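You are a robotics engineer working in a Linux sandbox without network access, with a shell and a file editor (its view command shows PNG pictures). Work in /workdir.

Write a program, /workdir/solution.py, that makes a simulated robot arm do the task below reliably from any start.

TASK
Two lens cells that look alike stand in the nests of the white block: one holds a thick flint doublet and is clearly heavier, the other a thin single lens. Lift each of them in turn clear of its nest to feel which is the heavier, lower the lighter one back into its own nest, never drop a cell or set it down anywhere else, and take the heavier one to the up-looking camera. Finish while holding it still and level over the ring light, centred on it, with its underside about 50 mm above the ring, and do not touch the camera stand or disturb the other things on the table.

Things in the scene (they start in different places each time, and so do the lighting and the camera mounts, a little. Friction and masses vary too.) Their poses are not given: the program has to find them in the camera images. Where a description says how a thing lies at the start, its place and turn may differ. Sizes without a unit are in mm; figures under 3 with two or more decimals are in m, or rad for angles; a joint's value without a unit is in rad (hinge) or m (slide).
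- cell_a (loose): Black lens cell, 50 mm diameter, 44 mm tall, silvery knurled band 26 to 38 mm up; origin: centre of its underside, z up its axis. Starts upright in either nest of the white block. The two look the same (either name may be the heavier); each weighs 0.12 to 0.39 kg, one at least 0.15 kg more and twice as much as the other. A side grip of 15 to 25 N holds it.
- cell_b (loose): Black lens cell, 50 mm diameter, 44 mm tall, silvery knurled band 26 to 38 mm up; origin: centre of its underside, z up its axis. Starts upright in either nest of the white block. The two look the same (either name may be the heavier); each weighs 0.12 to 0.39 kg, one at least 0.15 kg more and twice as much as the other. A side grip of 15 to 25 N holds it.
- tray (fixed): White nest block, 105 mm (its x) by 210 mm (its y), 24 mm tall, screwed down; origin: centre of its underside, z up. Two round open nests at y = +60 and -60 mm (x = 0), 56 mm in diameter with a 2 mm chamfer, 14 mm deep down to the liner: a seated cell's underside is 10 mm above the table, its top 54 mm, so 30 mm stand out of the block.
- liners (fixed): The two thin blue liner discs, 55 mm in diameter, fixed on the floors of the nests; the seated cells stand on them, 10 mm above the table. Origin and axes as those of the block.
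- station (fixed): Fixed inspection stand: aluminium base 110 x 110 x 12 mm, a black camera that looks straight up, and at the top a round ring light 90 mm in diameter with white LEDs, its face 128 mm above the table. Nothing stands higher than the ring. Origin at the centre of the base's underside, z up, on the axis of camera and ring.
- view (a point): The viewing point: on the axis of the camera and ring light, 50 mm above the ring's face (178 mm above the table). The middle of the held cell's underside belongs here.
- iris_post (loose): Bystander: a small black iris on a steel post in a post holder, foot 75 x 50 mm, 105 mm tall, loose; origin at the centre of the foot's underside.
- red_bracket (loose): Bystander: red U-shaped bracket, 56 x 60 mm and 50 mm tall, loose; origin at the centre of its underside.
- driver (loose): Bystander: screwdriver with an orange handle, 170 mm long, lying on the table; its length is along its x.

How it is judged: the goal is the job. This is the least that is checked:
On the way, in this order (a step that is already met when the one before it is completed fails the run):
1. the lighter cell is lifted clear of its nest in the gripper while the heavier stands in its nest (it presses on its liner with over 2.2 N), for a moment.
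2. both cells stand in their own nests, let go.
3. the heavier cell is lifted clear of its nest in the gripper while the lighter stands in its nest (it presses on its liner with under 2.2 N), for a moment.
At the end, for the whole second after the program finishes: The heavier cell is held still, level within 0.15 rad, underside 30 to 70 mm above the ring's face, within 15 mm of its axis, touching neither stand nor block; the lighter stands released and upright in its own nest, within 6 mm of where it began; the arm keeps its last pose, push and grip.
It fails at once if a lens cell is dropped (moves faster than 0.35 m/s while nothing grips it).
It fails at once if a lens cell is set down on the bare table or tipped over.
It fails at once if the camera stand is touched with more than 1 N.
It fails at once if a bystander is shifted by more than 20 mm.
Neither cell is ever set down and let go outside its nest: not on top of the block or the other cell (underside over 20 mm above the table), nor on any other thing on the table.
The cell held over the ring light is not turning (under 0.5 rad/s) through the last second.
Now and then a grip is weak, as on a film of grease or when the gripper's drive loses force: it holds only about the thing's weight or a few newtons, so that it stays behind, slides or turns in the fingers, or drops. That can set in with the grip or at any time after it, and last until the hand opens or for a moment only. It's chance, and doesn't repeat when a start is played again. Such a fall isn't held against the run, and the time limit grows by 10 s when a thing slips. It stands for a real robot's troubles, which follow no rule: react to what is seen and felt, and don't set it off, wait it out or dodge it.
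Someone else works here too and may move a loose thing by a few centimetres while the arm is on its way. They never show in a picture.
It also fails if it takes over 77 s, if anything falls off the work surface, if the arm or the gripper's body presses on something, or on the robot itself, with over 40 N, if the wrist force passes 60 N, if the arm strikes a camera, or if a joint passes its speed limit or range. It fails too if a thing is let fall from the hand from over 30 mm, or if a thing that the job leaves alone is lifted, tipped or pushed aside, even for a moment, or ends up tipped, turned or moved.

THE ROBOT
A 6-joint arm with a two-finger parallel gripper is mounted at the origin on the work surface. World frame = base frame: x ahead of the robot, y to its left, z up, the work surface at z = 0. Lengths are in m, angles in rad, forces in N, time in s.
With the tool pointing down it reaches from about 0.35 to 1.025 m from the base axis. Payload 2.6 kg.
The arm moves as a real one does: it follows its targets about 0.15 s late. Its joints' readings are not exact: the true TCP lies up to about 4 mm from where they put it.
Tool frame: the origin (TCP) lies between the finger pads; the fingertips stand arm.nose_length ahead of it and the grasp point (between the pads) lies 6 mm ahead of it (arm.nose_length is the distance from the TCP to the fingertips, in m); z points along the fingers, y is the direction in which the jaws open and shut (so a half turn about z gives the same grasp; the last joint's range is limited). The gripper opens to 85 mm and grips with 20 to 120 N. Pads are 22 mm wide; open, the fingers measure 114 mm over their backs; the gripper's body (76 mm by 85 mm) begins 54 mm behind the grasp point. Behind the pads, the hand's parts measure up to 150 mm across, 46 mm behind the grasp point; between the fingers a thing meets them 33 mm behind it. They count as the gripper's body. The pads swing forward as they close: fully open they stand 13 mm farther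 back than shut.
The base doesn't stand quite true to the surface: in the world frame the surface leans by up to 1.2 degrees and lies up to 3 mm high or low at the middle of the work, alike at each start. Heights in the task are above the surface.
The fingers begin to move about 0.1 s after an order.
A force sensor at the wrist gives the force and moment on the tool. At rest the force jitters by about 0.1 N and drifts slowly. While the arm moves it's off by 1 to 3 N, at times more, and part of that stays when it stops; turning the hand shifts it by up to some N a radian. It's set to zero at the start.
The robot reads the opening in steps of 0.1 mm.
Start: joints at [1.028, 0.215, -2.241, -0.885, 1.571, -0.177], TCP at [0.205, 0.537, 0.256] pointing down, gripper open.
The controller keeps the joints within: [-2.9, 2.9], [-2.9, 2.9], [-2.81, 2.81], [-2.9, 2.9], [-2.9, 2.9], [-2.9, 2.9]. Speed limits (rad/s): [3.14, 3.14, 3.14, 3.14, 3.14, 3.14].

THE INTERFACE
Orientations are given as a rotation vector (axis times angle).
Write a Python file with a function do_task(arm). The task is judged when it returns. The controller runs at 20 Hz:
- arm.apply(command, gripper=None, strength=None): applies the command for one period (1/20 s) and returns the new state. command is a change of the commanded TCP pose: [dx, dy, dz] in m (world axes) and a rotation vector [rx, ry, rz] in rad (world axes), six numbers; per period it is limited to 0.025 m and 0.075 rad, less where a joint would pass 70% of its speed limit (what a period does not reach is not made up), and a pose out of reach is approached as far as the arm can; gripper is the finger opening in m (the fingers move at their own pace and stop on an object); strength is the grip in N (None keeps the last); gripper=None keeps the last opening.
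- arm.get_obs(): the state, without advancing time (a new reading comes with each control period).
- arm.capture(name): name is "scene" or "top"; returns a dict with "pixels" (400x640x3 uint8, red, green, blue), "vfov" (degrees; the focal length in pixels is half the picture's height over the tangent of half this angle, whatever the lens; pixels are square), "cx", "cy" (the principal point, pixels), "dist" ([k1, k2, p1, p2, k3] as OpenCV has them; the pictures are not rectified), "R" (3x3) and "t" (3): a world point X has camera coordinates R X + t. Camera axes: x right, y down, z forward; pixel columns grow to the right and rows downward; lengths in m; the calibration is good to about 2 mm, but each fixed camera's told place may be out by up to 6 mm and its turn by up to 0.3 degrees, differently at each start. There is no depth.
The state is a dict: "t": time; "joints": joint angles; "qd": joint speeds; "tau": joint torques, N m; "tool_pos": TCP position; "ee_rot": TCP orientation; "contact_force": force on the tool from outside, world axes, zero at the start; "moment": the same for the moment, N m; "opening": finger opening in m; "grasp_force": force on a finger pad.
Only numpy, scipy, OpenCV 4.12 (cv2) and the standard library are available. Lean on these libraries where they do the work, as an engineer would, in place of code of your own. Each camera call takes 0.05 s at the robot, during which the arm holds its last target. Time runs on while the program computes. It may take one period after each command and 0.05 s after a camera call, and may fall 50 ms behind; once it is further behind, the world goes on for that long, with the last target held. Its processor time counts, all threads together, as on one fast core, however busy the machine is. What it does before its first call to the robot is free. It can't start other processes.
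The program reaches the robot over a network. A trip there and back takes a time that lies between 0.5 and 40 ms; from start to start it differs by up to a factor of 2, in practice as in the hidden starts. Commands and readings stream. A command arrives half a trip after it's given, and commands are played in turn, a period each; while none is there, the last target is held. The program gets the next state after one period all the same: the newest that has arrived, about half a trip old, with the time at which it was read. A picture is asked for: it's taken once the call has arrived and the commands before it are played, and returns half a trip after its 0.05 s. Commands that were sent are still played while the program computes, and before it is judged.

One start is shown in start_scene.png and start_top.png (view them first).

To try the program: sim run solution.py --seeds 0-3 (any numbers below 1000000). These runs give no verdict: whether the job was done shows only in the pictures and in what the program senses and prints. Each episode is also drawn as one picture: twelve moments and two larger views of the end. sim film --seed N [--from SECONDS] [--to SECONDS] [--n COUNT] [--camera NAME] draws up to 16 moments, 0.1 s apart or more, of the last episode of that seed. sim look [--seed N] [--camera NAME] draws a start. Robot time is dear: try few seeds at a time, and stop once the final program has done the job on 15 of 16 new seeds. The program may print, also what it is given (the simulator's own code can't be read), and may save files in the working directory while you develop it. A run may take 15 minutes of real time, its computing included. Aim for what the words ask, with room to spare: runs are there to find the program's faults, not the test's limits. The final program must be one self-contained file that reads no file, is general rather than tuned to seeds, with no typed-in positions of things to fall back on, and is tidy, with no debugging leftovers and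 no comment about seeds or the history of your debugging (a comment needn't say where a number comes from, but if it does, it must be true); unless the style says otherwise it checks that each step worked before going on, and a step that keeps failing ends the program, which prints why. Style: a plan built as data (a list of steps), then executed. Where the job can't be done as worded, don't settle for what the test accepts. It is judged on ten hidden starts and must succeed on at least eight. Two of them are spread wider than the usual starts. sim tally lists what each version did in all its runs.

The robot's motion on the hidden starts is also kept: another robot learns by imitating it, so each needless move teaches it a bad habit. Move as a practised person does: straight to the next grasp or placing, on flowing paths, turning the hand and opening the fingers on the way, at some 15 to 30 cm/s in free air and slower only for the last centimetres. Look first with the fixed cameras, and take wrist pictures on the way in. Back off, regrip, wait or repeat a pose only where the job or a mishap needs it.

View /workdir/start_scene.png

View /workdir/start_top.png

```bash
cd /workdir; ls -la; sim --help; sim run --help; sim look --help; sim film --help; python -V; nproc
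```

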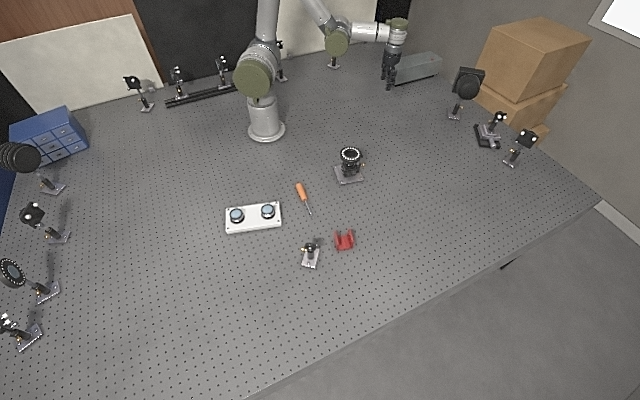

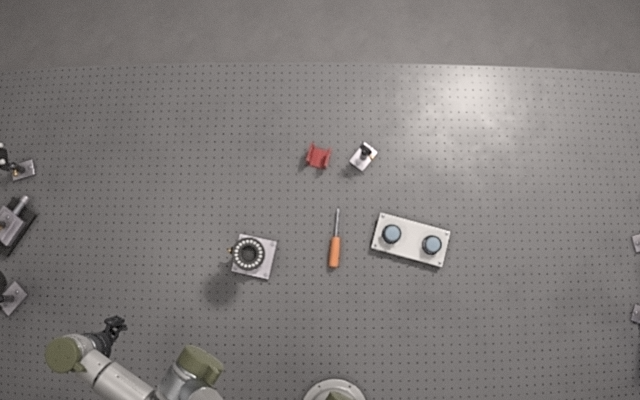

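```text
total 736
drwxr-xr-x  3 agent agent   4096 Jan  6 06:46 .
drwxr-xr-x 23 root  root    4096 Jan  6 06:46 ..
drwxr-xr-x  2 agent agent   4096 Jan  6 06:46 pics
-rw-r--r--  1 agent agent 391673 Jan  1  1970 start_scene.png
-rw-r--r--  1 agent agent 344075 Jan  1  1970 start_top.png
usage: sim [-h] {run,look,film,tally} ...

positional arguments:
  {run,look,film,tally}

options:
  -h, --help            show this help message and exit
usage: sim run [-h] [--seeds SEEDS] [--film] program

positional arguments:
  program

options:
  -h, --help     show this help message and exit
  --seeds SEEDS
  --film
usage: sim look [-h] [--seed SEED] [--camera CAMERA]

options:
  -h, --help       show this help message and exit
  --seed SEED
  --camera CAMERA
usage: sim film [-h] [--seed SEED] [--from START] [--to STOP] [--n N]
                [--camera CAMERA]

options:
  -h, --help       show this help message and exit
  --seed SEED
  --from START
  --to STOP
  --n N
  --camera CAMERA
Python 3.13.15
4
```

```bash
cd /workdir; mkdir -p data; cat > probe.py <<'E'
import numpy as np, pickle, time, os
def do_task(arm):
    o=arm.get_obs()
    d={'obs':o}
    for n in ('top','scene'):
        d[n]=arm.capture(n)
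    d['top2']=arm.capture('top')
    k=len(os.listdir('/workdir/data'))
    pickle.dump(d,open('/workdir/data/p%03d.pkl'%k,'wb'))
    print(k,arm.nose_length,[a for a in dir(arm) if a[0]!='_'])
    if k==0:
      print(o)
    for n in ('top','scene'):
        print({a:b for a,b in d[n].items() if a!='pixels'})
E
time sim run probe.py --seeds 0-3; ls data pics; sim tally
```

```text
seed 0: ran (1.53 s)
  peaks (forces smoothed over 0.04 s; joint_speed as a share of its limit): {'wrist_N': 1.15, 'joint_speed': 0.0}
  printed:
    2 0.025 ['MotionError', 'apply', 'capture', 'get_obs', 'nose_length']
    {'vfov': 43.628055537856476, 'cx': 321.71907908305695, 'cy': 200.95496906042368, 'dist': array([-0.14418729,  0.        ,  0.        ,  0.        ,  0.        ]), 'R': array([[-0.00732701, -0.99993606, -0.00861346],
           [-0.98456207,  0.00872024, -0.17481843],
           [ 0.17488236,  0.00719959, -0.98456301]]), 't': array([0.01633792, 0.61785161, 1.35112187])}
    {'vfov': 70.71694253826387, 'cx': 317.73223839878625, 'cy': 197.18118573967809, 'dist': array([-0.04840329,  0.        ,  0.        ,  0.        ,  0.        ]), 'R': array([[ 0.46102874,  0.887347  ,  0.00823359],
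           [ 0.70661833, -0.36148534, -0.60829177],
           [-0.53678956,  0.286258  , -0.79367079]]), 't': array([-0.29722614, -0.33716073,  1.42704198])}
seed 1: ran (1.53 s)
  peaks (forces smoothed over 0.04 s; joint_speed as a share of its limit): {'wrist_N': 1.15, 'joint_speed': 0.0}
  printed:
    0 0.025 ['MotionError', 'apply', 'capture', 'get_obs', 'nose_length']
    {'t': 0.0, 'joints': array([ 1.02872902,  0.22072622, -2.24631155, -0.88089697,  1.5708629 ,
           -0.17749748]), 'qd': array([-0.00169518,  0.00923868, -0.0121335 ,  0.00874979,  0.00299832,
            0.00215597]), 'tau': array([-6.60081483e-01, -3.48915217e+01,  2.14766004e+01, -6.47665240e+00,
           -2.18323025e-03,  3.55202345e-03]), 'tool_pos': array([0.20290292, 0.53375743, 0.24957766]), 'ee_rot': array([ 2.58210266,  1.77833692, -0.02195182]), 'contact_force': array([0., 0., 0.]), 'moment': array([0.00826025, 0.00550652, 0.00311255]), 'grasp_force': 0.0, 'opening': 0.085442}
    {'vfov': 43.628055537856476, 'cx': 321.71907908305695, 'cy': 200.95496906042368, 'dist': array([-0.14418729,  0.        ,  0.        ,  0.        ,  0.        ]), 'R': array([[-0.01991123, -0.99969074, -0.01489849],
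           [-0.9831375 ,  0.02228652, -0.18150471],
           [ 0.18178062,  0.01103329, -0.98327721]]), 't': array([0.04039468, 0.61352221, 1.37068777])}
    {'vfov': 70.71694253826387, 'cx': 317.73223839878625, 'cy': 197.18118573967809, 'dist': array([-0.04840329,  0.        ,  0.        ,  0.        ,  0.        ]), 'R': array([[ 0.494208  ,  0.86926649,  0.01158574],
           [ 0.67608429, -0.37593108, -0.63370803],
           [-0.54650571,  0.32101651, -0.77348556]]), 't': array([-0.32552093, -0.31657164,  1.40687042])}
seed 2: ran (1.52 s)
  peaks (forces smoothed over 0.04 s; joint_speed as a share of its limit): {'wrist_N': 1.15, 'joint_speed': 0.0}
  printed:
    1 0.025 ['MotionError', 'apply', 'capture', 'get_obs', 'nose_length']
    {'vfov': 43.628055537856476, 'cx': 321.71907908305695, 'cy': 200.95496906042368, 'dist': array([-0.14418729,  0.        ,  0.        ,  0.        ,  0.        ]), 'R': array([[ 0.01454105, -0.99979375,  0.01417786],
           [-0.98382404, -0.01683785, -0.17834448],
           [ 0.17854642, -0.01135521, -0.98386596]]), 't': array([0.00238428, 0.62213859, 1.37639085])}
    {'vfov': 70.71694253826387, 'cx': 317.73223839878625, 'cy': 197.18118573967809, 'dist': array([-0.04840329,  0.        ,  0.        ,  0.        ,  0.        ]), 'R': array([[ 0.45133823,  0.89232056, -0.00760458],
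           [ 0.70545122, -0.36201208, -0.60933229],
           [-0.54647268,  0.26965029, -0.79287851]]), 't': array([-0.28450045, -0.35499063,  1.43035424])}
seed 3: ran (1.53 s)
  peaks (forces smoothed over 0.04 s; joint_speed as a share of its limit): {'wrist_N': 1.15, 'joint_speed': 0.0}
  printed:
    3 0.025 ['MotionError', 'apply', 'capture', 'get_obs', 'nose_length']
    {'vfov': 43.628055537856476, 'cx': 321.71907908305695, 'cy': 200.95496906042368, 'dist': array([-0.14418729,  0.        ,  0.        ,  0.        ,  0.        ]), 'R': array([[ 0.02305387, -0.99962753, -0.01460555],
           [-0.98805705, -0.02055576, -0.15271126],
           [ 0.15235415,  0.0179517 , -0.98816292]]), 't': array([0.02434127, 0.59887185, 1.39038966])}
    {'vfov': 70.71694253826387, 'cx': 317.73223839878625, 'cy': 197.18118573967809, 'dist': array([-0.04840329,  0.        ,  0.        ,  0.        ,  0.        ]), 'R': array([[ 4.60663759e-01,  8.87574586e-01,  5.04787321e-04],
           [ 7.02098247e-01, -3.64050864e-01, -6.11984494e-01],
           [-5.42998116e-01,  2.82273487e-01, -7.90869600e-01]]), 't': array([-0.28991564, -0.35359835,  1.43260805])}
4 run
data:
p000.pkl
p001.pkl
p002.pkl
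p003.pkl

pics:
version 1, probe.py: 4 runs, on seeds 0-3; peak wrist force 1 N, highest fall 0 mm, largest shift of a thing to be left alone 0 mm
The program as it stands hasn't run.

real	0m8.130s
user	0m0.036s
sys	0m0.004s
```

```bash
cd /workdir; cat > mont.py <<'E'
import pickle,glob,cv2,numpy as np,sys
fs=sorted(glob.glob('data/p*.pkl'))[int(sys.argv[1]):int(sys.argv[2])]
rows=[]
for f in fs:
    d=pickle.load(open(f,'rb'))
    rows.append(np.hstack([d['top']['pixels'],d['scene']['pixels']])[...,::-1])
cv2.imwrite('m.png',np.vstack(rows))
E
python mont.py 0 4; sim look --seed 5 --camera top; sim look --seed 6; ls pics; python -c "import matplotlib"
```

View /workdir/m.png

```text
picture: /workdir/pics/look_1.png
picture: /workdir/pics/look_2.png
look_1.png
look_2.png
Traceback (most recent call last):
  File "<string>", line 1, in <module>
    import matplotlib
ModuleNotFoundError: No module named 'matplotlib'
```

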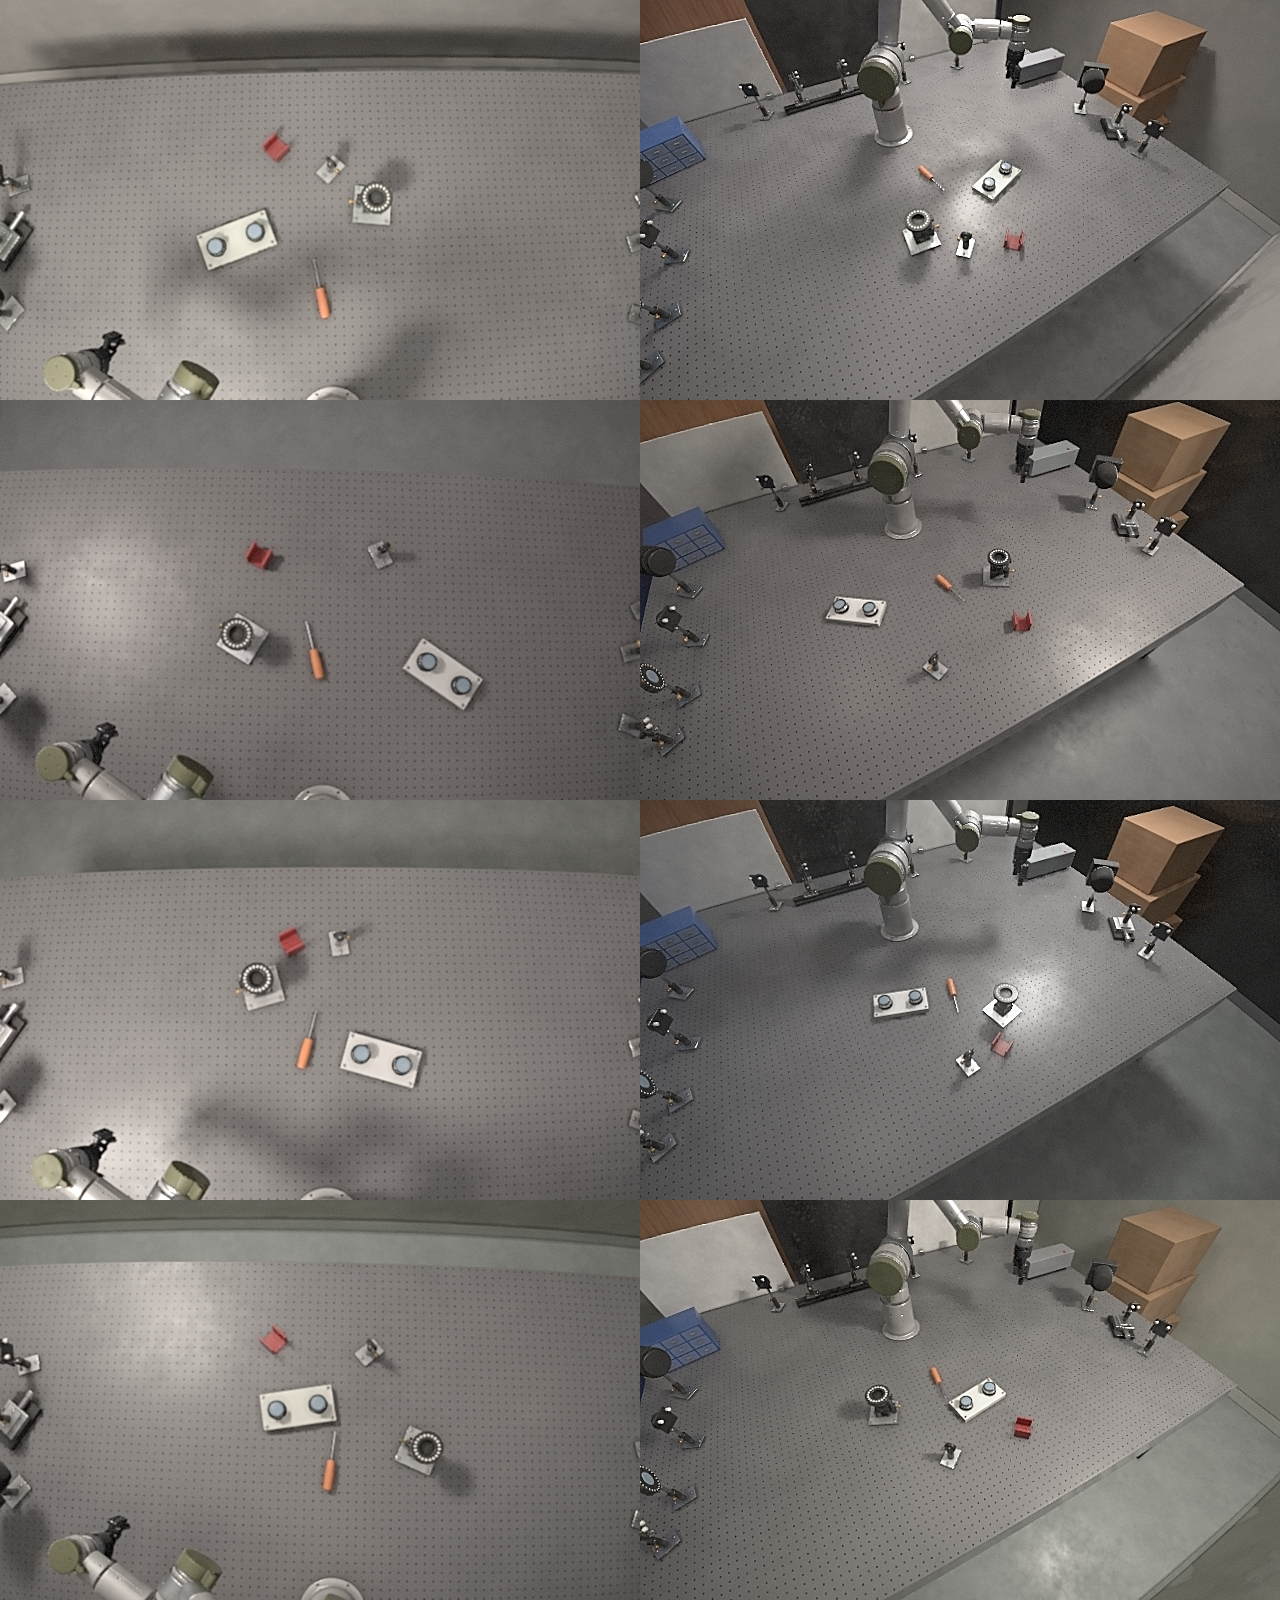

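```bash
cd /workdir; cat > zoom.py <<'E'
import pickle,glob,cv2,numpy as np,sys
rows=[]
for f,(a,b) in zip(sorted(glob.glob('data/p*.pkl')),[((190,120),(230,130)),((200,130),(170,120)),((220,120),(220,150)),((240,130),(200,140))]):
    d=pickle.load(open(f,'rb'))
    r=[]
    for n,(x,y) in (('top',a),('scene',b)):
        w=290 if n=='top' else 220; h=int(w*.6)
        r.append(cv2.resize(d[n]['pixels'][y:y+h,x:x+w,::-1],(900,540),interpolation=cv2.INTER_CUBIC))
    rows.append(np.hstack(r))
cv2.imwrite('m.png',np.vstack(rows[:3]))
E
python zoom.py
```

View /workdir/m.png

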